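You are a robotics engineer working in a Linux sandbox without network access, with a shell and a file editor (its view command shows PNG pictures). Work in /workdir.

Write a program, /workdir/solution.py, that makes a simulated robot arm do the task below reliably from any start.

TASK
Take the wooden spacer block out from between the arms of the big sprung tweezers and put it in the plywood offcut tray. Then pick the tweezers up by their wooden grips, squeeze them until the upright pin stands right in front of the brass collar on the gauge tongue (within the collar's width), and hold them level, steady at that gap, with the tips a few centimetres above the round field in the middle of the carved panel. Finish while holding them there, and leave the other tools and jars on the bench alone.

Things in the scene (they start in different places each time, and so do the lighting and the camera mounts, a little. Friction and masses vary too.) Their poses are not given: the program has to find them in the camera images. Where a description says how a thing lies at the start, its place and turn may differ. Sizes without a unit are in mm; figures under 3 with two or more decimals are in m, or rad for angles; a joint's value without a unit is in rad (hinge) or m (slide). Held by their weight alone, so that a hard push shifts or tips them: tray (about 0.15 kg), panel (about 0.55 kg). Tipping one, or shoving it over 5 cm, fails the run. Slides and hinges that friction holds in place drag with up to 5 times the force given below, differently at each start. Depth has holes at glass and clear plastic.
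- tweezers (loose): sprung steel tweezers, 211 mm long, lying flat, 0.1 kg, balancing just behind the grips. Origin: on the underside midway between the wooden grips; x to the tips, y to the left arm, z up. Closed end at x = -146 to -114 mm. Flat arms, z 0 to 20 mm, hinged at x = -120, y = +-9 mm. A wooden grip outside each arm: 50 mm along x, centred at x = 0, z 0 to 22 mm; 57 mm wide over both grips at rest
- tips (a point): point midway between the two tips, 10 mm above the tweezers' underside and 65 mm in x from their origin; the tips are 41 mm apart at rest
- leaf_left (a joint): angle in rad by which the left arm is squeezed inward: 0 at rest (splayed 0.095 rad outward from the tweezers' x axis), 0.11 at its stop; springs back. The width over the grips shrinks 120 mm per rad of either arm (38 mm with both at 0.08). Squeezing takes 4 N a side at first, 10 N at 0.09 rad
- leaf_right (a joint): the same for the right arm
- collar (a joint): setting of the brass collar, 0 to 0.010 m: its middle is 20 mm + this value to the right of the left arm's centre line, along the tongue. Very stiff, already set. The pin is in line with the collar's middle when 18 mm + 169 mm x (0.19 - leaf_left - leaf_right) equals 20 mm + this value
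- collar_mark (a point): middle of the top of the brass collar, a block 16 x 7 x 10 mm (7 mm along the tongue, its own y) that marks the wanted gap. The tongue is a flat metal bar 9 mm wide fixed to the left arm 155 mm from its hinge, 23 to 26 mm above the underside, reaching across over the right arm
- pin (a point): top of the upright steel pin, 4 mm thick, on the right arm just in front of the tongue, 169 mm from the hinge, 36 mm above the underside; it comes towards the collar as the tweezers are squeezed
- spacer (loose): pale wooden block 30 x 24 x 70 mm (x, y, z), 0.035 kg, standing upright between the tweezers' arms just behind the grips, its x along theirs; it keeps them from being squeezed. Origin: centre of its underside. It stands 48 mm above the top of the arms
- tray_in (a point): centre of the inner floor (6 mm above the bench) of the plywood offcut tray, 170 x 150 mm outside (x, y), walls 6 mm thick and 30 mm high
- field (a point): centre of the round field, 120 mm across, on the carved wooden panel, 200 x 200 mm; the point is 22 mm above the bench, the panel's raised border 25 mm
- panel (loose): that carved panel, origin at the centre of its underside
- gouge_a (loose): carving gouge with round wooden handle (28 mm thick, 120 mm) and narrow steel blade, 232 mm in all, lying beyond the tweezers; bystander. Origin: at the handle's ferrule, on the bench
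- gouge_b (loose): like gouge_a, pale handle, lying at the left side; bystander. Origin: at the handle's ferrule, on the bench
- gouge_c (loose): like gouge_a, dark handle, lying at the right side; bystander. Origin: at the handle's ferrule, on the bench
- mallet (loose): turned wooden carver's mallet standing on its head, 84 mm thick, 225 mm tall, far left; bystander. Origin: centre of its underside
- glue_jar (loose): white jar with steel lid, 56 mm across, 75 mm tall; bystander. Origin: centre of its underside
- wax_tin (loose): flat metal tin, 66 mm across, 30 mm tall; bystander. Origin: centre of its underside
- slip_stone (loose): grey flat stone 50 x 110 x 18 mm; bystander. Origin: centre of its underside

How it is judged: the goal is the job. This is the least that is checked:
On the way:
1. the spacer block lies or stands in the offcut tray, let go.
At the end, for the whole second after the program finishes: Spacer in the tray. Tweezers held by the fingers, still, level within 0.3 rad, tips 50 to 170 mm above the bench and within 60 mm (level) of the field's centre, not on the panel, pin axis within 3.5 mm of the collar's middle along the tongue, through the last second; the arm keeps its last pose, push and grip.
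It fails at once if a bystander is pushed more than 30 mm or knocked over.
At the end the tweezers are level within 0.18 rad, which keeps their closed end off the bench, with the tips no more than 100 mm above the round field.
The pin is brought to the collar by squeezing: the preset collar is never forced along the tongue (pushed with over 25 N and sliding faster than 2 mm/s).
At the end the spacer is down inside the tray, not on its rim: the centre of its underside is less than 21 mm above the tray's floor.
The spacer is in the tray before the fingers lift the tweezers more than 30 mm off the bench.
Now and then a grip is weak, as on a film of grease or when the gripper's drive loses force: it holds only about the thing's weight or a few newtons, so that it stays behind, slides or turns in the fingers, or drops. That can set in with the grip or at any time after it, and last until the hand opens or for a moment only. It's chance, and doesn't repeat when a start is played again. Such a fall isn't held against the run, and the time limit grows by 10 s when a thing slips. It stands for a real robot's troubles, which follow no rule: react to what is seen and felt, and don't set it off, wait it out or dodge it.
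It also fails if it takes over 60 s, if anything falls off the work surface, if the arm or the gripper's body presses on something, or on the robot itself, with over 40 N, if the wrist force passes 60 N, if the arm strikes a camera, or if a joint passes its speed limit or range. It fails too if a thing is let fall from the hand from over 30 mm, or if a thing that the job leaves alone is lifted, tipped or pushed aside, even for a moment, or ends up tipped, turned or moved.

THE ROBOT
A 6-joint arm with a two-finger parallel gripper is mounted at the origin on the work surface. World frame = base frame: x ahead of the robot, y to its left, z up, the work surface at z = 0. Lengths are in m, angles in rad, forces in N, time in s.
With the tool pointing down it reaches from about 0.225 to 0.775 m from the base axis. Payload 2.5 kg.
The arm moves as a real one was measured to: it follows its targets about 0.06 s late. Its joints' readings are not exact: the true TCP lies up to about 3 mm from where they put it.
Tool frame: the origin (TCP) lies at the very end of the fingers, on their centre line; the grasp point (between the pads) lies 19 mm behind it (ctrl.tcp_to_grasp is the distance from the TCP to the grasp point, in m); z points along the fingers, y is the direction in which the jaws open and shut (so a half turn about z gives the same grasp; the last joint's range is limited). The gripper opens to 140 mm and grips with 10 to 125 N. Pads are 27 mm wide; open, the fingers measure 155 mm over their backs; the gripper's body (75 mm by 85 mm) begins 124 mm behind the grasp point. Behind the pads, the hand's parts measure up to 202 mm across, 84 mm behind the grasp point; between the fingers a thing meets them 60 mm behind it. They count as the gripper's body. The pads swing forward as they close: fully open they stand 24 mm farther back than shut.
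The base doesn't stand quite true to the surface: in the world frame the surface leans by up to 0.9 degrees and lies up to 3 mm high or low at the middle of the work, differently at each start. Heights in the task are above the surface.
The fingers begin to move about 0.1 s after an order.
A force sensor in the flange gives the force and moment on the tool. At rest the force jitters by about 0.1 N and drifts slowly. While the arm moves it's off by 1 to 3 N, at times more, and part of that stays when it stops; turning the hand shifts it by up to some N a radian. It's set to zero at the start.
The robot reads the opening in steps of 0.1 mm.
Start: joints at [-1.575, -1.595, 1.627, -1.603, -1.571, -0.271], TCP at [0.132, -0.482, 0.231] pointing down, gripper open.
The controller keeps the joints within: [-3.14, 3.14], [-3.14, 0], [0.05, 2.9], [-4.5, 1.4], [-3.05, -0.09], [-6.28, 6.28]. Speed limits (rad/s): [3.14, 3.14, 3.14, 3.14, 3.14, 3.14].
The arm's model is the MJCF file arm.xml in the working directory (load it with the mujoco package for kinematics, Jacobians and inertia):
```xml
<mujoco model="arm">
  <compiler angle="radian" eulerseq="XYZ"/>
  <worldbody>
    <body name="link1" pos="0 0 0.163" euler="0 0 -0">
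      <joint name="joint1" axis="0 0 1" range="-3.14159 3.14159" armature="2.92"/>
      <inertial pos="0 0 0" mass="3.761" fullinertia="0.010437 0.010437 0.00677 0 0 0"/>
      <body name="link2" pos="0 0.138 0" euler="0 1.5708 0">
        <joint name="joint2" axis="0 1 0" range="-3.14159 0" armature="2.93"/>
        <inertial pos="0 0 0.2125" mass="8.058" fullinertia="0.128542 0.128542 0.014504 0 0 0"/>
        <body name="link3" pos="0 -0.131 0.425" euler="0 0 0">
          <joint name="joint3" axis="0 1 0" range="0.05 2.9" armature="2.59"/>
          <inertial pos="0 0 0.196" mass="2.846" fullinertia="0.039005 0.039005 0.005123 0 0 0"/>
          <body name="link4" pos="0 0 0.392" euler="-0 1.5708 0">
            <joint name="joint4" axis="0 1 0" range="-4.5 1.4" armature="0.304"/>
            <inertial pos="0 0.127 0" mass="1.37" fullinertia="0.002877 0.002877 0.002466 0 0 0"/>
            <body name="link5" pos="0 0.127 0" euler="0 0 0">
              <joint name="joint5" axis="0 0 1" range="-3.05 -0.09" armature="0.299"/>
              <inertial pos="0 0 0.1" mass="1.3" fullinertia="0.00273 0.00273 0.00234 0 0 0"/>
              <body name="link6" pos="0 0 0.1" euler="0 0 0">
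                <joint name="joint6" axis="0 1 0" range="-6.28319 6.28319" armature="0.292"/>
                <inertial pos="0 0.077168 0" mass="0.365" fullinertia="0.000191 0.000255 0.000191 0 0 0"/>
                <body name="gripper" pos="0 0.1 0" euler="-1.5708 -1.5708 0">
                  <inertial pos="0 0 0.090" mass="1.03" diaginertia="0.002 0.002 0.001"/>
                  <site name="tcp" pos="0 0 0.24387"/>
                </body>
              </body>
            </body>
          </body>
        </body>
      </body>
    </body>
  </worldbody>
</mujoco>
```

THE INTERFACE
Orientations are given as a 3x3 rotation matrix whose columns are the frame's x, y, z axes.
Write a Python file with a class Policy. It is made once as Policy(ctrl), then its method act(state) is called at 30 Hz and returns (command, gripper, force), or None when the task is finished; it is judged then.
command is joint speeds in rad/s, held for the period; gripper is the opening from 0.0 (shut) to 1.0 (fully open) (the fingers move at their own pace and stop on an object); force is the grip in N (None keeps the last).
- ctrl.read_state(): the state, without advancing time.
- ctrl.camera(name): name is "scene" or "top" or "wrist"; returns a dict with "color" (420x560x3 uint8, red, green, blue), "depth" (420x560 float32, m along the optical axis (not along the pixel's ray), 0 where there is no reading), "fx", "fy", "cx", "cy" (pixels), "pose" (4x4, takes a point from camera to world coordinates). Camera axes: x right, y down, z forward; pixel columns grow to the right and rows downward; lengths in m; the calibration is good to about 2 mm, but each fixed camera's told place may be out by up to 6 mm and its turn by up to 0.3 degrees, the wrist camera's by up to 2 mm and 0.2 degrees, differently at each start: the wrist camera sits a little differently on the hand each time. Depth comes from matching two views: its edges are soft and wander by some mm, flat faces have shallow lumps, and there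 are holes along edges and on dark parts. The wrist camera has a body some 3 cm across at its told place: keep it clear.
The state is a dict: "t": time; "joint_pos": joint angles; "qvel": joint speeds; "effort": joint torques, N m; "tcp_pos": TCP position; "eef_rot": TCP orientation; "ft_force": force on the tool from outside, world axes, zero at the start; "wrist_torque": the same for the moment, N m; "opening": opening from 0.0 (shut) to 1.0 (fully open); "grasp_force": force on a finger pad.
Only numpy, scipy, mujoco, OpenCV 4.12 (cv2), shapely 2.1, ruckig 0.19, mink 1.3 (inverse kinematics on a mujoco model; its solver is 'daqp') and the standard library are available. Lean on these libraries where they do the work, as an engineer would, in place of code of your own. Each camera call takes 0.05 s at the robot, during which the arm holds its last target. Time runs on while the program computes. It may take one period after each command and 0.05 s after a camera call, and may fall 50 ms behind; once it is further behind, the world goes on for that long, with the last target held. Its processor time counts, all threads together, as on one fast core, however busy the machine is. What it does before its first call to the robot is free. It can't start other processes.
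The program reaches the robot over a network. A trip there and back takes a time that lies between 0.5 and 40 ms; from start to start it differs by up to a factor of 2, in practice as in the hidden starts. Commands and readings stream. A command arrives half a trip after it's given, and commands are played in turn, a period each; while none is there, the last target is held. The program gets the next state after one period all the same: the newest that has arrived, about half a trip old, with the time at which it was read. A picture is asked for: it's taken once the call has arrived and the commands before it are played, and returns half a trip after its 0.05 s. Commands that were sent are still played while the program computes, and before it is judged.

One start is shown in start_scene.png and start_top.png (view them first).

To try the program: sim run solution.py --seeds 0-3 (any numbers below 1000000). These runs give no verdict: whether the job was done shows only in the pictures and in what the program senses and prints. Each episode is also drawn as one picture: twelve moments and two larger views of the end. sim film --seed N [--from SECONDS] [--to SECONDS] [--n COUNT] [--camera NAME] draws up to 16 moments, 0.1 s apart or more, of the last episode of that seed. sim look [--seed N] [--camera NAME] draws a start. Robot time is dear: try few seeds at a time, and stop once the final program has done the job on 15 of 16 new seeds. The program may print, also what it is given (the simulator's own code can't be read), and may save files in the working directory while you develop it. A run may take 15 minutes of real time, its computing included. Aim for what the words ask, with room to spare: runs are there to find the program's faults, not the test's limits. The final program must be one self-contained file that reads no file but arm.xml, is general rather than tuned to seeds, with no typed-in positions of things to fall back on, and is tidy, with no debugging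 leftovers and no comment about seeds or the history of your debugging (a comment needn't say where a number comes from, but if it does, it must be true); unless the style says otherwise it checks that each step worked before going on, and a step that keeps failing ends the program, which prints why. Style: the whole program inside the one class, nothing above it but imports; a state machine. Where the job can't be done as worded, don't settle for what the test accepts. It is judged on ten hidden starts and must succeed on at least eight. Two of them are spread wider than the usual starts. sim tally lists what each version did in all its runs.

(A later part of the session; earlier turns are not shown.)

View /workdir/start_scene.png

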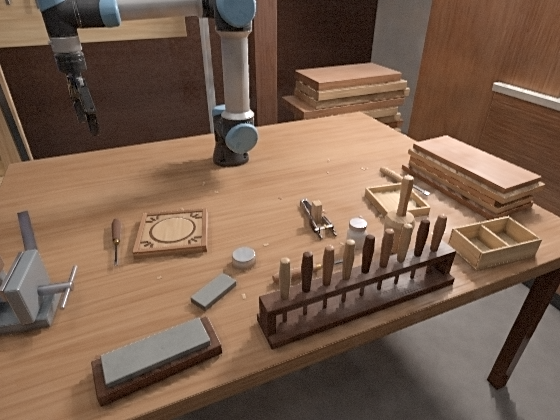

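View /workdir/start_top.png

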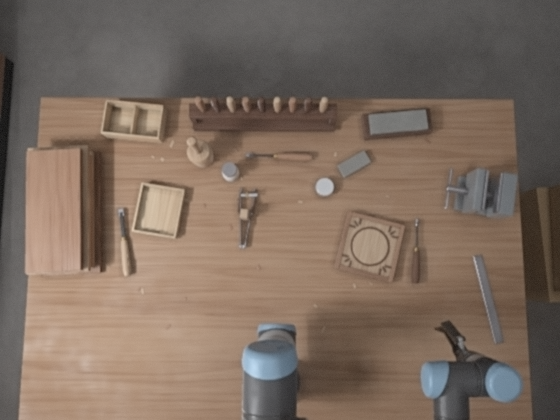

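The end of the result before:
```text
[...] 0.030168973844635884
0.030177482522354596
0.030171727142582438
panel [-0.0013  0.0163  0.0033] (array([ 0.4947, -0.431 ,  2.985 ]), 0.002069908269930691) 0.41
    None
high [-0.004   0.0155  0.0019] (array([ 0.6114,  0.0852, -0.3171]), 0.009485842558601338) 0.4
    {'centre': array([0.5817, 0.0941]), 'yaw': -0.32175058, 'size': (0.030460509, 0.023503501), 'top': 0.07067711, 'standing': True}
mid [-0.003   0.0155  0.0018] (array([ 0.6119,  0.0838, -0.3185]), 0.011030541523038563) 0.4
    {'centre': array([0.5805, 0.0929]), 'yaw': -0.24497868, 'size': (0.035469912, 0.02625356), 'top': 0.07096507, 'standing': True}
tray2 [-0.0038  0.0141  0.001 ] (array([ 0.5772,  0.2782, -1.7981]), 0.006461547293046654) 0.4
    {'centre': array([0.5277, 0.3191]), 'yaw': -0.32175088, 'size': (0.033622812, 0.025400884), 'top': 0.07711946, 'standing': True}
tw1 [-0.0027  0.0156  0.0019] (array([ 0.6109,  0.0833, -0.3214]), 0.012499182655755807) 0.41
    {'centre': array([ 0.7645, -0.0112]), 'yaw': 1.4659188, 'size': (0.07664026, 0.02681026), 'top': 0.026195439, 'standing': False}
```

```bash
cd /workdir; python - <<'E'
s=open('solution.py').read()
def rep(a,b):
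    global s
    assert s.count(a)==1,a
    s=s.replace(a,b)
rep('''        if self.pose is None:
            axis = self.sensed["eef_rot"][:, 0]
            self.pose = np.r_[self.sensed["tcp_pos"], np.arctan2(axis[1], axis[0]), 0.0]
            self.arm.update(self.sensed["joint_pos"])
''','''        axis = self.sensed["eef_rot"][:, 0]
        self.pose = np.r_[self.sensed["tcp_pos"], np.arctan2(axis[1], axis[0]), 0.0]
        self.arm.update(self.sensed["joint_pos"])
''')
rep('''        relief = np.nan_to_num(self.height_map(self.unproject(shots[0], depth)[depth > 0]))
        relief[(relief > 0.26) | (self.distances(self.pose) < 0.13)] = 0.0    # the arm itself
        self.relief = relief
        self.panel, _ = self.find_panel(relief, np.zeros(2), self.REACH[1] + 0.03)
        self.tray, _ = self.find_tray(relief, np.zeros(2), self.REACH[1])
        self.leads = self.find_posts(relief)
''','''        points = self.unproject(shots[0], depth)
        arm = cv2.dilate(((depth > 0) & (points[..., 2] > 0.28)).astype(np.uint8), self.disc(15))
        self.relief = np.nan_to_num(self.height_map(points[(depth > 0) & (arm == 0)]))
        self.relief[self.distances(self.pose) < 0.13] = 0.0    # the fingers
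        self.panel, _ = self.find_panel()
        self.tray, _ = self.find_tray()
        self.leads = self.find_posts()
''')
rep('''            found, contrast = getattr(self, "find_" + name)(self.relief, place, 0.06)
            if contrast < 0.012:
                return self.recover(f"the {name} is not where the top camera put it", "survey")
''','''            find = getattr(self, "find_" + name)
            found, contrast = find(place, 0.06)
            if contrast < 0.012:
                setattr(self, name, find()[0])
                return self.recover(f"the {name} is not where the top camera put it", "inspect")
''')
rep('''            return self.recover("no tweezers in sight", "survey")
''','''            raise self.Failure("the tweezers with their spacer are nowhere in sight")
''')
rep('''    def find_panel(self, relief, place, radius):
        image = np.where(relief > 0.045, 0.0, np.clip(relief, 0, 0.025))
        return self.match("panel", image, place, radius, np.arange(0, np.pi / 2, np.pi / 18))

    def find_tray(self, relief, place, radius):
        image = np.where(relief > 0.04, 0.0, np.clip(relief, 0, 0.025))
''','''    def low_relief(self):
        """The relief without the tall things and their blurred flanks."""
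        tall = cv2.dilate((self.relief > 0.042).astype(np.uint8), self.disc(15))
        return np.where(tall, 0.0, np.clip(self.relief, 0, 0.025))

    def find_panel(self, place=(0, 0), radius=REACH[1] + 0.03):
        return self.match("panel", self.low_relief(), place, radius,
                          np.arange(0, np.pi / 2, np.pi / 18))

    def find_tray(self, place=(0, 0), radius=REACH[1]):
        image = self.low_relief()
''')
rep("np.pi / 45))\n        return found if contrast > 0.009","np.pi / 36))\n        return found if contrast > 0.008")
rep("def find_posts(self, relief):","def find_posts(self):")
rep("cv2.GaussianBlur(relief, (0, 0), 2)","cv2.GaussianBlur(self.relief, (0, 0), 2)")
open('solution.py','w').write(s)
E
sed -i 's/p.find_panel(p.relief,np.zeros(2),.79),p.find_tray(p.relief,np.zeros(2),.76)/p.find_panel(),p.find_tray()/; s/r=p.relief.copy(); r\[/p.relief[/; s/p.find_tray(r,np.zeros(2),.76)/p.find_tray()/' dev/off1.py
python -W ignore -c "
import numpy as np; np.set_printoptions(precision=4,suppress=True,legacy='1.25'); import dev.off1" | head -16
cat > dev/tail.py <<'E'

import pickle, os
np.set_printoptions(precision=4, suppress=True, legacy='1.25')
FAULT = None
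Base = Policy
class Policy(Base):
    def __init__(s, ctrl):
        s.shots=[]; s.log=[]; s.trace=[]; s.name='survey'; s.t_enter=0; s.fault_until=None
        class C:
            def camera(_, n):
                c=ctrl.camera(n); s.shots.append(dict(c,cam=n,st=s.sensed,hand=s.pose.copy(),state=s.name,jaw=s.jaw,bench=s.bench.copy())); return c
        super().__init__(C())
    def enter(s,name):
        s.name=name; s.t_enter=s.sensed['t']; s.trace.append(f"{name}@{s.sensed['t']:.1f}"); super().enter(name)
    def read_gauge(s):
        g=super().read_gauge(); s.shots[-1]['gauge']=g
        s.trace.append('[None]' if g is None else f"[j{s.opening*1e3:.1f} o{g['offset']*1e3:.1f} t{g['tilt']:.2f} z{g['tips'][2]*1e3:.0f}]"); return g
    def match(s,name,*a):
        r=super().match(name,*a); s.trace.append(f"<{name} {r[0].round(3)} {r[1]*1e3:.1f}>"); return r
    def plan_route(s,g,h,load=None):
        r=super().plan_route(g,h,load)
        if load is not None: s.trace.append(f"route{[p[:4].round(2).tolist() for p in r]}")
        return r
    def act(s,st):
        s.log.append(dict(st,name=s.name,jaw=s.jaw,hand=s.pose))
        try: r=super().act(st)
        except Exception:
            import traceback; print(traceback.format_exc()); r=None
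        if r is not None and FAULT: r=FAULT(s,st,r)
        if r is None:
            k=len([f for f in os.listdir('/workdir/data') if f[:3]=='run'])
            print('run',k,' '.join(s.trace))
            pickle.dump(dict(log=s.log,shots=s.shots,relief=s.relief,by=s.bystanders,panel=s.panel,tray=s.tray),open(f'/workdir/data/run_{k}.pkl','wb'))
        return r
E
cat solution.py dev/tail.py > dev/logged.py; sim run dev/logged.py --seeds 0-2
```

```text
0 0.54 (array([ 0.5587, -0.3642, -0.0805]), 0.017738805719699442) (array([0.5309, 0.3222, 2.9942]), 0.008645499995787502) [[0.588, 0.096], [0.692, 0.144]]
   second tray (array([ 0.6966, -0.0227,  1.577 ]), 0.003935302509961639)
1 0.54 (array([ 0.5843, -0.3036,  0.2367]), 0.018029358113491926) (array([0.4641, 0.312 , 0.0395]), 0.009056141999613382) [[0.552, 0.072], [0.682, 0.168], [0.72, -0.09], [0.62, -0.21], [0.602, -0.12]]
   second tray (array([ 0.6716, -0.0232,  1.34  ]), 0.003986782421047681)
2 0.53 (array([ 0.4665, -0.3443, -0.0922]), 0.017870539892071588) (array([0.4908, 0.3874, 0.1967]), 0.009887045538155961) [[0.57, -0.088], [0.664, 0.186], [0.634, -0.182]]
   second tray (array([ 0.487 , -0.4428,  1.2278]), 0.0042499297273314715)
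3 0.6 (array([0.5543, 0.2957, 1.2763]), 0.015441247467705605) (array([ 0.4247, -0.1844, -0.0302]), 0.007922916218002757) [[0.568, 0.114], [0.708, 0.016], [0.364, -0.45], [0.696, -0.132]]
   second tray (array([ 0.7203, -0.0593,  1.8332]), 0.003619859930626902)
4 0.61 (array([0.3793, 0.2953, 0.0832]), 0.016907964774239975) (array([ 0.3713, -0.2406, -0.0424]), 0.008497595353843715) [[0.578, 0.062], [0.644, 0.18], [0.648, -0.166]]
   second tray (array([0.2901, 0.5481, 1.8458]), 0.003918134237735348)
5 0.62 (array([ 0.4859, -0.3421,  0.9783]), 0.016258468952147043) (array([0.4244, 0.4008, 0.1711]), 0.009622879184097039) [[0.516, 0.1], [0.656, 0.158], [0.34, 0.506], [0.636, -0.172]]
   second tray (array([0.3665, 0.5951, 1.7428]), 0.004457202046287814)
6 0.61 (array([ 0.3559, -0.3458,  0.119 ]), 0.017848973886256454) (array([0.5727, 0.3931, 0.1414]), 0.009402102997760493) [[0.6, 0.058], [0.672, 0.162], [0.322, 0.508]]
   second tray (array([0.3619, 0.5974, 1.7632]), 0.004768380126215079)
7 0.62 (array([0.47 , 0.374, 0.   ]), 0.017682470881224675) (array([ 0.4593, -0.3843,  0.0462]), 0.008229308234860698) [[0.51, 0.096], [0.672, 0.178]]
   second tray (array([0.6444, 0.009 , 2.869 ]), 0.004331901815424328)
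seed 0: ran (24.19 s, 1.46 s of it while the program computed)
  peaks (forces smoothed over 0.04 s; joint_speed as a share of its limit): {'wrist_N': 16.67, 'joint_speed': 0.4}
  printed:
    Holding: pin +0.1 mm from the collar's middle, tilt 0.00 rad, tips 46 mm above the field and 1 mm from its centre
    run 1 <panel [ 0.559 -0.365 -0.079] 18.2> <tray [0.531 0.322 2.999] 8.6> inspect@0.9 <panel [ 0.552 -0.362 -0.032] 21.1> <tray [0.52  0.322 3.03 ] 18.9> find_start@4.2 <tweezers [ 0.612  0.083 -0.323] 10.6> find_spacer@5.4 grip_spacer@6.8 lift_spacer@9.2 route[[0.58, 0.09, 0.08, -0.32], [0.52, 0.32, 0.09, -0.32]] carry_spacer@9.9 place_spacer@11.1 let_go_spacer@12.3 find_spacer@13.3 find_tweezers@13.9 <tweezers [ 0.612  0.084 -0.321] 12.5> grip_tweezers@15.0 [j44.2 o7.1 t0.03 z8] [j39.3 o0.5 t0.02 z7] lift_tweezers@18.7 route[[0.6, 0.09, 0.06, -0.32], [0.47, -0.11, 0.06, -0.35], [0.48, -0.33, 0.06, -0.38]] [j39.3 o0.2 t0.01 z6] carry_tweezers@19.6 [j39.3 o0.7 t0.01 z6] [j39.3 o0.2 t0.01 z6] hold@22.4 [j39.3 o0.1 t0.01 z6] [j39.3 o0.1 t0.00 z6] done@22.8
seed 1: ran (23.45 s, 1.32 s of it while the program computed)
  peaks (forces smoothed over 0.04 s; joint_speed as a share of its limit): {'wrist_N': 45.56, 'joint_speed': 0.49}
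  printed:
    Holding: pin +0.7 mm from the collar's middle, tilt 0.01 rad, tips 47 mm above the field and 0 mm from its centre
    run 2 <panel [0.381 0.294 0.08 ] 17.5> <tray [ 0.371 -0.24  -0.031] 8.1> inspect@0.9 <tray [ 0.376 -0.246  0.   ] 18.2> <panel [0.377 0.285 0.132] 20.9> find_start@3.7 <tweezers [0.606 0.068 0.335] 10.5> find_spacer@4.8 grip_spacer@5.9 lift_spacer@8.3 route[[0.57, 0.05, 0.08, 0.32], [0.38, -0.25, 0.08, 0.32]] carry_spacer@9.0 place_spacer@10.5 let_go_spacer@11.6 find_spacer@12.6 find_tweezers@13.2 <tweezers [0.606 0.067 0.335] 12.4> grip_tweezers@14.5 [j44.2 o8.4 t0.01 z7] [j38.4 o0.5 t0.01 z7] lift_tweezers@18.1 route[[0.6, 0.06, 0.06, 0.33], [0.41, 0.06, 0.06, 0.35], [0.31, 0.25, 0.06, 0.45]] [j38.4 o0.7 t0.01 z7] carry_tweezers@19.0 [j38.4 o0.3 t0.01 z7] [j38.4 o0.6 t0.01 z6] hold@21.7 [j38.4 o0.2 t0.02 z6] [j38.4 o0.7 t0.01 z7] done@22.1
seed 2: ran (23.6 s, 1.29 s of it while the program computed)
  peaks (forces smoothed over 0.04 s; joint_speed as a share of its limit): {'wrist_N': 19.09, 'joint_speed': 0.37}
  printed:
    Holding: pin +0.7 mm from the collar's middle, tilt 0.00 rad, tips 45 mm above the field and 2 mm from its centre
    run 0 <panel [ 0.585 -0.304  0.236] 18.4> <tray [0.465 0.312 0.035] 8.9> inspect@0.9 <panel [ 0.571 -0.303  0.236] 21.1> <tray [0.45  0.312 0.067] 19.1> find_start@4.1 <tweezers [ 0.566  0.069 -0.271] 10.7> find_spacer@5.2 grip_spacer@6.5 lift_spacer@8.9 route[[0.54, 0.08, 0.08, -0.32], [0.45, 0.31, 0.08, -0.32]] carry_spacer@9.6 place_spacer@10.8 let_go_spacer@12.0 find_spacer@13.0 find_tweezers@13.6 <tweezers [ 0.567  0.07  -0.271] 12.6> grip_tweezers@14.7 [j44.2 o5.1 t0.03 z7] [j40.7 o0.5 t0.03 z6] lift_tweezers@18.4 route[[0.56, 0.07, 0.06, -0.27], [0.45, -0.09, 0.06, -0.28], [0.5, -0.28, 0.06, -0.29]] [j40.7 o0.7 t0.00 z6] carry_tweezers@19.3 [j40.7 o0.5 t0.00 z6] [j40.7 o0.7 t0.00 z6] hold@21.9 [j40.7 o0.8 t0.01 z5] [j40.7 o0.7 t0.00 z5] done@22.2
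seed 0 drawn, picture: /workdir/pics/film_12_0.png
seed 1 drawn, picture: /workdir/pics/film_12_1.png
seed 2 drawn, picture: /workdir/pics/film_12_2.png
3 run
```

```bash
cd /workdir; cat > dev/plot.py <<'E'
import sys,pickle,numpy as np
d=pickle.load(open(f'data/run_{sys.argv[1]}.pkl','rb')); a,b=map(float,sys.argv[2:4]); k=int(sys.argv[4]) if len(sys.argv)>4 else 2
for s in d['log'][::k]:
    if a<=s['t']<=b and s['hand'] is not None: print(f"{s['t']:.2f} {s['name']:15s} z{s['tcp_pos'][2]*1e3:.1f}/{s['hand'][2]*1e3:.1f} xy{s['tcp_pos'][:2].round(3)} jaw{s['opening']*140:.1f}/{s['jaw']*1e3:.1f} g{s['grasp_force']:.1f} F{s['ft_force'].round(1)}")
E
python - <<'E'
import pickle,numpy as np
for k in range(3):
    d=pickle.load(open(f'/workdir/data/run_{k}.pkl','rb')); L=d['log']
    pk={}
    for s in L:
        f=s['ft_force'][2]
        if f>pk.get(s['name'],(-99,))[0]: pk[s['name']]=(round(float(f),1),round(s['t'],1))
    print(k,pk)
E
python dev/plot.py 2 14.5 19.2 2
```

View /workdir/pics/film_12_1.png

```text
0 {'survey': (0.0, 0.0), 'inspect': (2.1, 1.9), 'find_start': (3.4, 4.6), 'find_spacer': (1.6, 6.0), 'grip_spacer': (1.9, 7.3), 'lift_spacer': (1.8, 9.4), 'carry_spacer': (1.4, 10.1), 'place_spacer': (21.7, 11.8), 'let_go_spacer': (2.5, 12.9), 'find_tweezers': (2.2, 14.2), 'grip_tweezers': (5.6, 17.6), 'lift_tweezers': (0.0, 19.1), 'carry_tweezers': (0.3, 21.1), 'hold': (-1.0, 22.1)}
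1 {'survey': (0.2, 0.9), 'inspect': (1.6, 3.0), 'find_start': (1.9, 4.7), 'find_spacer': (1.8, 6.2), 'grip_spacer': (1.5, 7.6), 'lift_spacer': (1.5, 9.7), 'carry_spacer': (1.1, 10.7), 'place_spacer': (21.3, 12.1), 'let_go_spacer': (2.4, 13.2), 'find_tweezers': (0.9, 14.5), 'grip_tweezers': (4.9, 17.9), 'lift_tweezers': (-0.1, 19.4), 'carry_tweezers': (1.0, 21.9), 'hold': (-0.8, 22.7)}
2 {'survey': (0.0, 0.9), 'inspect': (2.3, 2.7), 'find_start': (2.4, 4.1), 'find_spacer': (1.0, 5.3), 'grip_spacer': (2.6, 6.8), 'lift_spacer': (1.5, 8.8), 'carry_spacer': (1.5, 9.8), 'place_spacer': (46.8, 11.5), 'let_go_spacer': (3.7, 12.5), 'find_tweezers': (2.2, 14.2), 'grip_tweezers': (4.0, 17.4), 'lift_tweezers': (0.5, 18.9), 'carry_tweezers': (-0.1, 19.8), 'hold': (-0.6, 21.8)}
14.90 grip_tweezers   z111.8/111.8 xy[0.569 0.055] jaw139.9/73.0 g0.0 F[ 0.4  9.  -0.2]
14.97 grip_tweezers   z111.8/111.8 xy[0.571 0.055] jaw134.1/73.0 g0.0 F[-0.5  8.1 -0.2]
15.03 grip_tweezers   z111.9/111.8 xy[0.575 0.057] jaw117.7/73.0 g0.0 F[-0.   7.8 -0.2]
15.10 grip_tweezers   z112.0/111.8 xy[0.583 0.059] jaw101.1/73.0 g0.0 F[0.4 7.7 0.4]
15.17 grip_tweezers   z111.9/111.8 xy[0.591 0.062] jaw84.4/73.0 g0.0 F[ 1.9  9.  -0.5]
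15.23 grip_tweezers   z111.7/111.8 xy[0.596 0.063] jaw73.2/73.0 g0.0 F[ 1.7  9.6 -0.4]
15.30 grip_tweezers   z111.6/111.8 xy[0.597 0.064] jaw72.9/73.0 g0.0 F[ 0.8  9.4 -0.5]
15.37 grip_tweezers   z111.7/111.8 xy[0.597 0.064] jaw72.9/73.0 g0.0 F[0.9 8.7 0. ]
15.43 grip_tweezers   z111.7/111.2 xy[0.597 0.064] jaw72.9/73.0 g0.0 F[0.9 8.9 0.4]
15.50 grip_tweezers   z110.6/107.0 xy[0.597 0.064] jaw72.9/73.0 g0.0 F[1.2 8.8 0.9]
15.57 grip_tweezers   z105.9/97.5 xy[0.598 0.064] jaw72.9/73.0 g0.0 F[0.7 9.1 1.5]
15.63 grip_tweezers   z96.1/85.4 xy[0.598 0.064] jaw72.9/73.0 g0.0 F[0.6 8.6 0.6]
15.70 grip_tweezers   z84.1/74.3 xy[0.597 0.064] jaw72.9/73.0 g0.0 F[ 0.4  7.8 -1.2]
15.77 grip_tweezers   z73.4/67.7 xy[0.597 0.064] jaw72.9/73.0 g0.0 F[ 1.3  9.8 -2.9]
15.83 grip_tweezers   z67.3/65.9 xy[0.597 0.064] jaw72.9/73.0 g0.0 F[ 1.   8.7 -1.5]
15.90 grip_tweezers   z65.6/65.8 xy[0.597 0.064] jaw72.9/73.0 g0.0 F[ 0.9  8.9 -0.5]
15.97 grip_tweezers   z65.4/63.9 xy[0.597 0.064] jaw72.9/73.0 g0.0 F[0.6 9.  1.1]
16.03 grip_tweezers   z62.9/57.0 xy[0.597 0.064] jaw72.9/73.0 g0.0 F[0.1 8.6 1.8]
16.10 grip_tweezers   z55.7/46.2 xy[0.598 0.064] jaw72.9/73.0 g0.0 F[0.4 8.3 1. ]
16.17 grip_tweezers   z44.9/35.0 xy[0.597 0.064] jaw72.9/73.0 g0.0 F[ 0.7 10.4  0.9]
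16.23 grip_tweezers   z34.0/27.0 xy[0.597 0.064] jaw72.9/73.0 g0.0 F[ 0.8  9.7 -1.2]
16.30 grip_tweezers   z26.6/24.1 xy[0.597 0.064] jaw72.9/73.0 g0.0 F[ 1.   9.7 -1.4]
16.37 grip_tweezers   z23.9/23.9 xy[0.597 0.064] jaw72.9/73.0 g0.0 F[ 0.8  8.6 -0.6]
16.43 grip_tweezers   z23.6/23.3 xy[0.597 0.064] jaw72.9/73.0 g0.0 F[1.  8.7 0.6]
16.50 grip_tweezers   z22.8/20.4 xy[0.597 0.064] jaw72.9/73.0 g0.0 F[0.9 8.7 0.8]
16.57 grip_tweezers   z20.1/17.1 xy[0.597 0.064] jaw72.9/73.0 g0.0 F[0.5 8.9 0. ]
16.63 grip_tweezers   z16.7/13.8 xy[0.597 0.064] jaw72.9/73.0 g0.0 F[ 1.2  9.2 -0.1]
16.70 grip_tweezers   z13.3/10.4 xy[0.597 0.064] jaw72.9/73.0 g0.0 F[0.8 9.  0.1]
16.77 grip_tweezers   z10.0/7.1 xy[0.597 0.064] jaw72.9/73.0 g0.0 F[1.1 8.7 0.2]
16.83 grip_tweezers   z6.7/3.8 xy[0.597 0.064] jaw72.9/73.0 g0.0 F[ 1.2  9.4 -0.6]
16.90 grip_tweezers   z3.3/0.4 xy[0.597 0.064] jaw72.9/73.0 g0.0 F[ 1.6  8.8 -0. ]
16.97 grip_tweezers   z-0.0/-2.8 xy[0.597 0.064] jaw72.9/73.0 g0.0 F[0.9 8.3 1. ]
17.03 grip_tweezers   z-2.9/-4.1 xy[0.597 0.064] jaw72.9/73.0 g0.0 F[ 1.6  8.8 -0.2]
17.10 grip_tweezers   z-4.2/-4.1 xy[0.597 0.064] jaw72.9/73.0 g0.0 F[ 1.   9.3 -0.2]
17.17 grip_tweezers   z-4.2/-4.1 xy[0.597 0.064] jaw72.9/73.0 g0.0 F[1.  8.8 0.2]
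17.23 grip_tweezers   z-4.1/-4.1 xy[0.597 0.064] jaw72.9/54.0 g0.0 F[1.1 9.1 0.5]
17.30 grip_tweezers   z-4.1/-4.1 xy[0.597 0.064] jaw67.1/54.0 g0.0 F[0.7 9.5 0. ]
17.37 grip_tweezers   z-3.9/-4.1 xy[0.597 0.064] jaw54.7/54.0 g4.8 F[1.2 8.1 4. ]
17.43 grip_tweezers   z-3.8/-4.1 xy[0.597 0.064] jaw54.2/54.0 g4.8 F[1.2 9.4 3.1]
17.50 grip_tweezers   z-3.8/-4.1 xy[0.597 0.064] jaw54.2/54.0 g4.8 F[1.4 9.3 2.8]
17.57 grip_tweezers   z-3.8/-3.6 xy[0.597 0.064] jaw54.2/44.0 g4.5 F[1.9 9.3 1.6]
17.63 grip_tweezers   z-3.2/-2.3 xy[0.597 0.064] jaw48.3/44.0 g6.3 F[1.6 9.3 2.9]
17.70 grip_tweezers   z-2.3/-2.1 xy[0.597 0.064] jaw44.4/44.0 g7.4 F[ 1.2  9.5 -1.2]
17.77 grip_tweezers   z-2.1/-2.1 xy[0.597 0.064] jaw44.2/44.0 g7.5 F[ 0.8  9.1 -1.1]
17.88 grip_tweezers   z-2.2/-2.1 xy[0.597 0.064] jaw44.2/38.0 g7.5 F[ 1.2  9.2 -0.8]
17.95 grip_tweezers   z-2.2/-2.1 xy[0.597 0.064] jaw44.2/38.0 g7.5 F[ 1.1  9.4 -0.9]
18.02 grip_tweezers   z-2.1/-2.1 xy[0.597 0.064] jaw38.6/38.0 g10.4 F[ 1.2  9.2 -0.1]
18.08 grip_tweezers   z-2.1/-2.1 xy[0.597 0.064] jaw38.4/38.0 g10.5 F[ 1.4  9.  -0.2]
18.20 lift_tweezers   z-2.1/-2.0 xy[0.597 0.064] jaw38.4/38.0 g10.4 F[ 1.3  9.3 -0.3]
18.27 lift_tweezers   z-1.9/-0.4 xy[0.597 0.064] jaw38.4/38.0 g10.3 F[ 1.4  9.2 -1.7]
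18.33 lift_tweezers   z0.1/4.0 xy[0.597 0.064] jaw38.4/38.0 g10.3 F[ 1.6  9.  -2.2]
18.40 lift_tweezers   z4.7/10.9 xy[0.597 0.064] jaw38.4/38.0 g10.3 F[ 1.9  8.6 -2.3]
18.47 lift_tweezers   z11.7/18.9 xy[0.597 0.064] jaw38.4/38.0 g10.3 F[ 1.1  8.8 -0.8]
18.53 lift_tweezers   z19.8/26.9 xy[0.597 0.064] jaw38.4/38.0 g10.3 F[0.5 8.8 0.1]
18.60 lift_tweezers   z27.8/34.9 xy[0.597 0.064] jaw38.4/38.0 g10.3 F[ 0.5  9.1 -1.1]
18.67 lift_tweezers   z35.9/42.9 xy[0.597 0.064] jaw38.4/38.0 g10.3 F[ 1.5  8.5 -1.3]
18.73 lift_tweezers   z43.8/49.8 xy[0.597 0.064] jaw38.4/38.0 g10.3 F[ 0.7  7.9 -0.5]
18.80 lift_tweezers   z50.4/54.2 xy[0.597 0.064] jaw38.4/38.0 g10.3 F[ 1.4  9.  -0.2]
18.87 lift_tweezers   z54.5/55.9 xy[0.597 0.064] jaw38.4/38.0 g10.3 F[1.1 8.7 0.5]
18.93 lift_tweezers   z56.0/56.0 xy[0.597 0.064] jaw38.4/38.0 g10.3 F[ 1.   8.6 -0.2]
19.00 lift_tweezers   z56.1/56.0 xy[0.597 0.064] jaw38.4/38.0 g10.3 F[ 1.1  8.7 -1.2]
19.12 carry_tweezers  z55.9/56.0 xy[0.597 0.064] jaw38.4/38.0 g10.3 F[ 0.9  8.7 -1.4]
19.18 carry_tweezers  z55.9/56.0 xy[0.597 0.064] jaw38.4/38.0 g10.3 F[ 1.4  8.4 -1.1]
```

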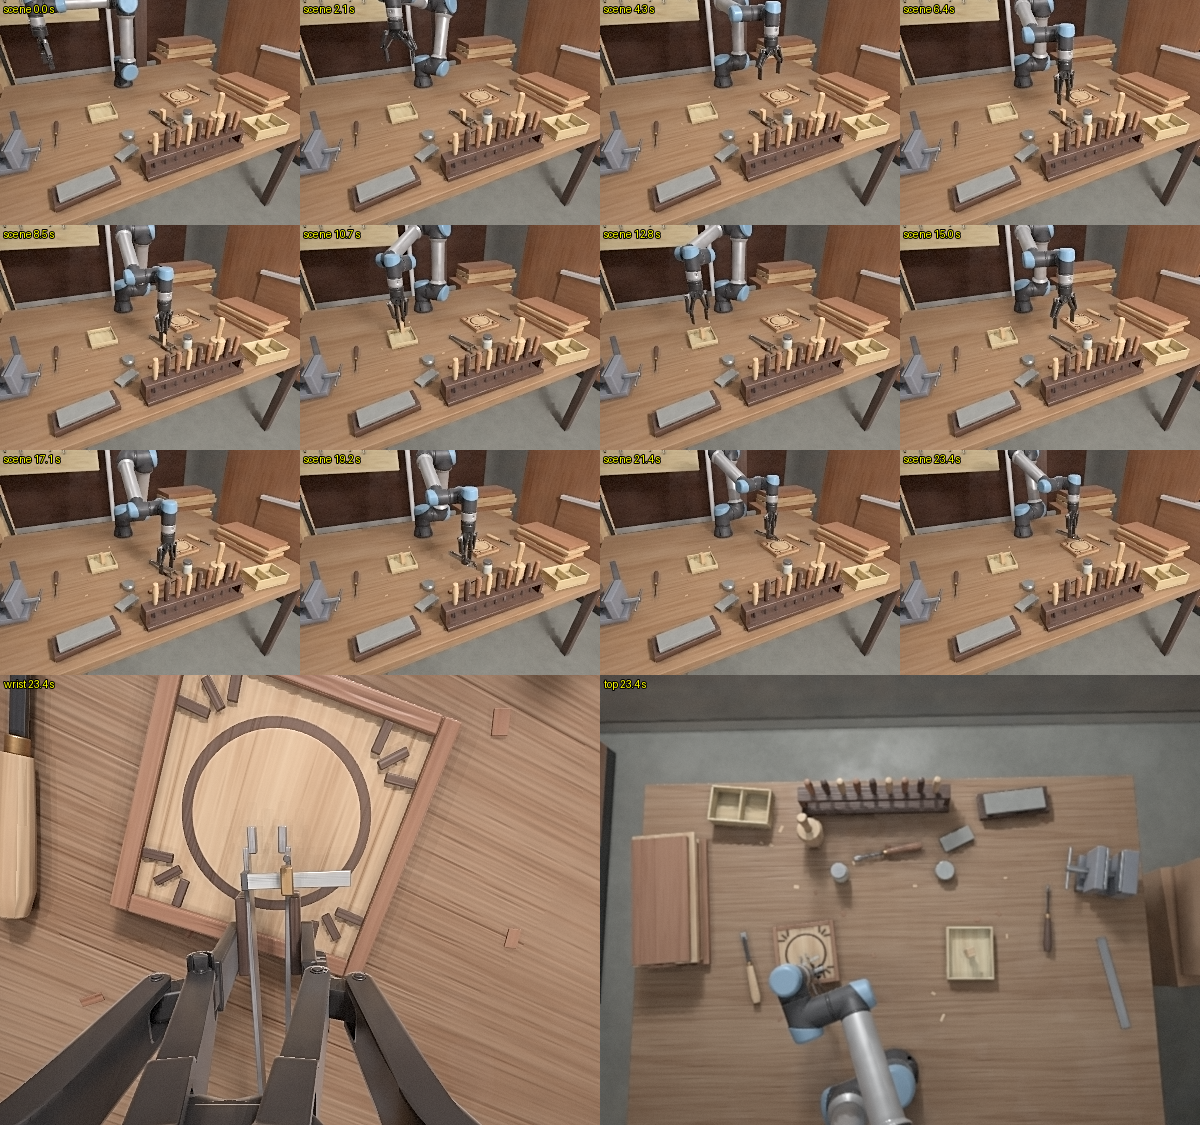

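```bash
cd /workdir; cat > dev/ed.py <<'E'
class Ed:
    def __enter__(s): s.s=open('/workdir/solution.py').read(); return s
    def __call__(s,a,b):
        assert s.s.count(a)==1,(s.s.count(a),a); s.s=s.s.replace(a,b)
    def __exit__(s,e,*a):
        if e is None: open('/workdir/solution.py','w').write(s.s)
E
python - <<'E'
from dev.ed import Ed
with Ed() as rep:
    rep("    GRIP_FORCE = 30.0\n","    SPACER_FORCE, TWEEZERS_FORCE = 14.0, 30.0\n")
    rep("self.jaw / self.JAW_OPEN, self.GRIP_FORCE","self.jaw / self.JAW_OPEN, self.force")
    rep("        self.bench = np.zeros(3)  ","        self.force = self.SPACER_FORCE\n        self.bench = np.zeros(3)  ")
    rep("        self.jaw = self.JAW_AROUND_GRIPS\n        above","        self.jaw, self.force = self.JAW_AROUND_GRIPS, self.TWEEZERS_FORCE\n        above")
    rep('''max(hang - (grasp["top"] - grasp["tall"]) - 0.002, 0.002)''','''max(hang - (grasp["top"] - grasp["tall"]), 0.003)''')
    rep("self.with_z(self.pose, lowest), 0.03,","self.with_z(self.pose, lowest), 0.018,")
    rep("min(self.pose[2], highest + 0.004))","min(self.pose[2], highest + 0.005))")
    rep('''min(0.07, self.pose[2] - grasp[2])
        yield from self.move(self.with_z(above, self.pose[2]))
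        yield from self.await_jaws()
        yield from self.move(above, 0.2)
''','''(self.pose[2] - grasp[2])
        yield from self.move(self.with_z(above, self.pose[2]))
        yield from self.await_jaws()
''')
E
cat solution.py dev/tail.py > dev/logged.py; sim run dev/logged.py --seeds 3-8
```

```text
seed 3: ran (25.17 s, 1.34 s of it while the program computed)
  peaks (forces smoothed over 0.04 s; joint_speed as a share of its limit): {'wrist_N': 4.01, 'joint_speed': 0.38}
  printed:
    Holding: pin +0.8 mm from the collar's middle, tilt 0.01 rad, tips 46 mm above the field and 1 mm from its centre
    run 5 <panel [ 0.466 -0.345  1.477] 18.1> <tray [0.491 0.387 0.19 ] 10.1> inspect@0.9 <panel [ 0.461 -0.331 -0.086] 21.0> <tray [0.482 0.389 0.199] 18.7> find_start@4.1 <tweezers [ 0.605 -0.082  0.076] 9.9> find_spacer@5.7 grip_spacer@6.9 lift_spacer@9.2 route[[0.57, -0.09, 0.08, -0.0], [0.48, 0.39, 0.08, -0.0]] carry_spacer@10.0 place_spacer@12.0 let_go_spacer@13.1 find_spacer@14.1 find_tweezers@14.7 <tweezers [ 0.604 -0.083  0.077] 12.4> grip_tweezers@16.3 [j44.2 o6.1 t0.05 z9] [j40.0 o0.5 t0.04 z8] lift_tweezers@19.7 route[[0.6, -0.08, 0.06, 0.08], [0.42, -0.08, 0.06, 0.07], [0.39, -0.33, 0.05, -0.02]] [j40.0 o0.6 t0.01 z8] carry_tweezers@20.6 [j40.0 o0.5 t0.02 z8] [j40.0 o0.8 t0.02 z8] hold@23.4 [j40.0 o0.5 t0.01 z7] [j40.0 o0.8 t0.01 z8] done@23.8
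seed 4: ran (22.05 s, 1.33 s of it while the program computed)
  peaks (forces smoothed over 0.04 s; joint_speed as a share of its limit): {'wrist_N': 24.92, 'joint_speed': 0.45}
  printed:
    Holding: pin +1.2 mm from the collar's middle, tilt 0.02 rad, tips 46 mm above the field and 2 mm from its centre
    run 4 <panel [0.553 0.295 1.265] 15.9> <tray [ 0.424 -0.185 -0.042] 8.3> inspect@0.9 <tray [ 0.431 -0.178 -0.034] 18.7> <panel [0.55  0.299 1.318] 21.1> find_start@3.7 <tweezers [ 0.604  0.109 -0.276] 10.7> find_spacer@4.7 grip_spacer@6.0 lift_spacer@8.4 route[[0.57, 0.12, 0.08, -0.2], [0.43, -0.18, 0.08, -0.2]] carry_spacer@9.1 place_spacer@10.6 let_go_spacer@11.8 find_spacer@12.8 find_tweezers@13.4 <tweezers [ 0.603  0.109 -0.27 ] 12.2> grip_tweezers@14.6 [j44.2 o2.7 t0.03 z8] [j42.5 o0.7 t0.02 z7] lift_tweezers@18.0 route[[0.59, 0.11, 0.06, -0.27], [0.48, 0.32, 0.06, -0.3]] [j42.5 o0.9 t0.01 z7] carry_tweezers@18.9 [j42.5 o0.8 t0.01 z7] hold@20.3 [j42.5 o1.0 t0.01 z6] [j42.5 o1.2 t0.02 z6] done@20.7
seed 5: ran (23.32 s, 1.24 s of it while the program computed)
  peaks (forces smoothed over 0.04 s; joint_speed as a share of its limit): {'wrist_N': 4.08, 'joint_speed': 0.39}
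  printed:
    Holding: pin +0.1 mm from the collar's middle, tilt 0.00 rad, tips 46 mm above the field and 1 mm from its centre
    run 3 <panel [ 0.486 -0.343  0.969] 17.0> <tray [0.425 0.401 0.141] 9.9> inspect@0.8 <panel [ 0.489 -0.336  0.997] 21.1> <tray [0.418 0.399 0.159] 19.5> find_start@4.1 <tweezers [ 0.549  0.098 -0.134] 10.7> find_spacer@5.4 grip_spacer@6.5 lift_spacer@8.9 route[[0.51, 0.1, 0.08, -0.24], [0.42, 0.4, 0.08, -0.24]] carry_spacer@9.6 place_spacer@11.1 let_go_spacer@12.2 find_spacer@13.2 find_tweezers@13.8 <tweezers [ 0.549  0.098 -0.137] 12.4> grip_tweezers@15.1 [j44.2 o7.5 t0.03 z8] [j39.0 o0.2 t0.02 z7] lift_tweezers@18.4 route[[0.54, 0.1, 0.06, -0.14], [0.42, -0.32, 0.05, -0.2]] [j39.0 o0.2 t0.00 z6] carry_tweezers@19.3 [j39.0 o0.2 t0.01 z6] hold@21.6 [j39.0 o0.1 t0.00 z6] [j39.0 o0.1 t0.00 z6] done@22.0
seed 6: ran (23.51 s, 1.32 s of it while the program computed)
  peaks (forces smoothed over 0.04 s; joint_speed as a share of its limit): {'wrist_N': 3.7, 'joint_speed': 0.43}
  printed:
    Holding: pin +0.5 mm from the collar's middle, tilt 0.01 rad, tips 45 mm above the field and 0 mm from its centre
    run 6 <panel [ 0.357 -0.345  0.127] 18.1> <tray [0.573 0.394 0.124] 10.1> inspect@0.9 <panel [ 0.355 -0.334  0.157] 21.1> <tray [0.57  0.397 0.128] 19.4> find_start@3.9 <tweezers [ 0.631  0.068 -0.069] 10.6> find_spacer@5.2 grip_spacer@6.3 lift_spacer@8.7 route[[0.6, 0.07, 0.08, 0.0], [0.51, 0.2, 0.09, 0.0], [0.57, 0.4, 0.09, 0.0]] carry_spacer@9.4 place_spacer@11.3 let_go_spacer@12.4 find_spacer@13.4 find_tweezers@14.0 <tweezers [ 0.631  0.068 -0.07 ] 12.3> grip_tweezers@15.3 [j44.2 o10.1 t0.02 z6] [j37.3 o0.3 t0.01 z5] lift_tweezers@18.7 route[[0.62, 0.07, 0.06, -0.07], [0.28, -0.32, 0.07, -0.15]] [j37.3 o0.6 t0.01 z5] carry_tweezers@19.6 [j37.3 o0.6 t0.01 z5] hold@21.8 [j37.3 o0.7 t0.02 z5] [j37.3 o0.5 t0.01 z5] done@22.2
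seed 7: ran (23.93 s, 1.32 s of it while the program computed)
  peaks (forces smoothed over 0.04 s; joint_speed as a share of its limit): {'wrist_N': 23.12, 'joint_speed': 0.38}
  printed:
    Holding: pin +0.2 mm from the collar's middle, tilt 0.00 rad, tips 46 mm above the field and 1 mm from its centre
    run 7 <panel [0.472 0.374 0.   ] 17.8> <tray [ 0.459 -0.385  0.041] 8.0> inspect@0.8 <tray [ 0.457 -0.374  0.042] 19.0> <panel [ 0.463  0.378 -0.022] 21.0> find_start@4.2 <tweezers [ 0.539  0.096 -0.171] 10.2> find_spacer@5.4 grip_spacer@6.6 lift_spacer@9.0 route[[0.51, 0.1, 0.08, -0.2], [0.46, -0.37, 0.07, -0.2]] carry_spacer@9.7 place_spacer@11.7 let_go_spacer@13.0 find_spacer@13.9 find_tweezers@14.5 <tweezers [ 0.54   0.096 -0.174] 12.3> grip_tweezers@16.1 [j44.2 o4.7 t0.03 z8] [j41.0 o0.2 t0.03 z8] lift_tweezers@19.5 route[[0.53, 0.1, 0.06, -0.17], [0.39, 0.39, 0.07, -0.12]] [j41.0 o0.6 t0.00 z7] carry_tweezers@20.4 [j41.0 o-0.0 t0.00 z7] hold@22.2 [j41.0 o-0.1 t0.00 z7] [j41.0 o0.2 t0.00 z7] done@22.6
seed 8: ran (22.45 s, 1.26 s of it while the program computed)
  peaks (forces smoothed over 0.04 s; joint_speed as a share of its limit): {'wrist_N': 3.92, 'joint_speed': 0.45}
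  printed:
    Holding: pin -0.3 mm from the collar's middle, tilt 0.01 rad, tips 46 mm above the field and 1 mm from its centre
    run 8 <panel [ 0.425 -0.31   1.286] 17.3> <tray [ 0.381  0.347 -0.02 ] 8.8> inspect@0.8 <panel [ 0.425 -0.302  1.273] 21.1> <tray [ 0.378  0.345 -0.014] 19.0> find_start@3.8 <tweezers [0.599 0.123 0.213] 10.4> find_spacer@5.0 grip_spacer@6.0 lift_spacer@8.4 route[[0.57, 0.12, 0.08, 0.24], [0.38, 0.35, 0.08, 0.24]] carry_spacer@9.1 place_spacer@10.3 let_go_spacer@11.4 find_spacer@12.4 find_tweezers@13.0 <tweezers [0.599 0.123 0.218] 12.4> grip_tweezers@14.1 [j44.2 o7.5 t0.03 z8] [j39.0 o-0.5 t0.02 z7] lift_tweezers@17.5 route[[0.59, 0.12, 0.06, 0.22], [0.35, -0.32, 0.06, 0.18]] [j39.0 o0.3 t0.01 z7] carry_tweezers@18.4 [j39.0 o0.2 t0.01 z6] hold@20.7 [j39.0 o-0.3 t0.01 z7] [j39.0 o-0.3 t0.01 z6] done@21.1
seed 3 drawn, picture: /workdir/pics/film_18_3.png
seed 4 drawn, picture: /workdir/pics/film_18_4.png
seed 5 drawn, picture: /workdir/pics/film_18_5.png
seed 6 drawn, picture: /workdir/pics/film_18_6.png
seed 7 drawn, picture: /workdir/pics/film_18_7.png
seed 8 drawn, picture: /workdir/pics/film_18_8.png
6 run
```

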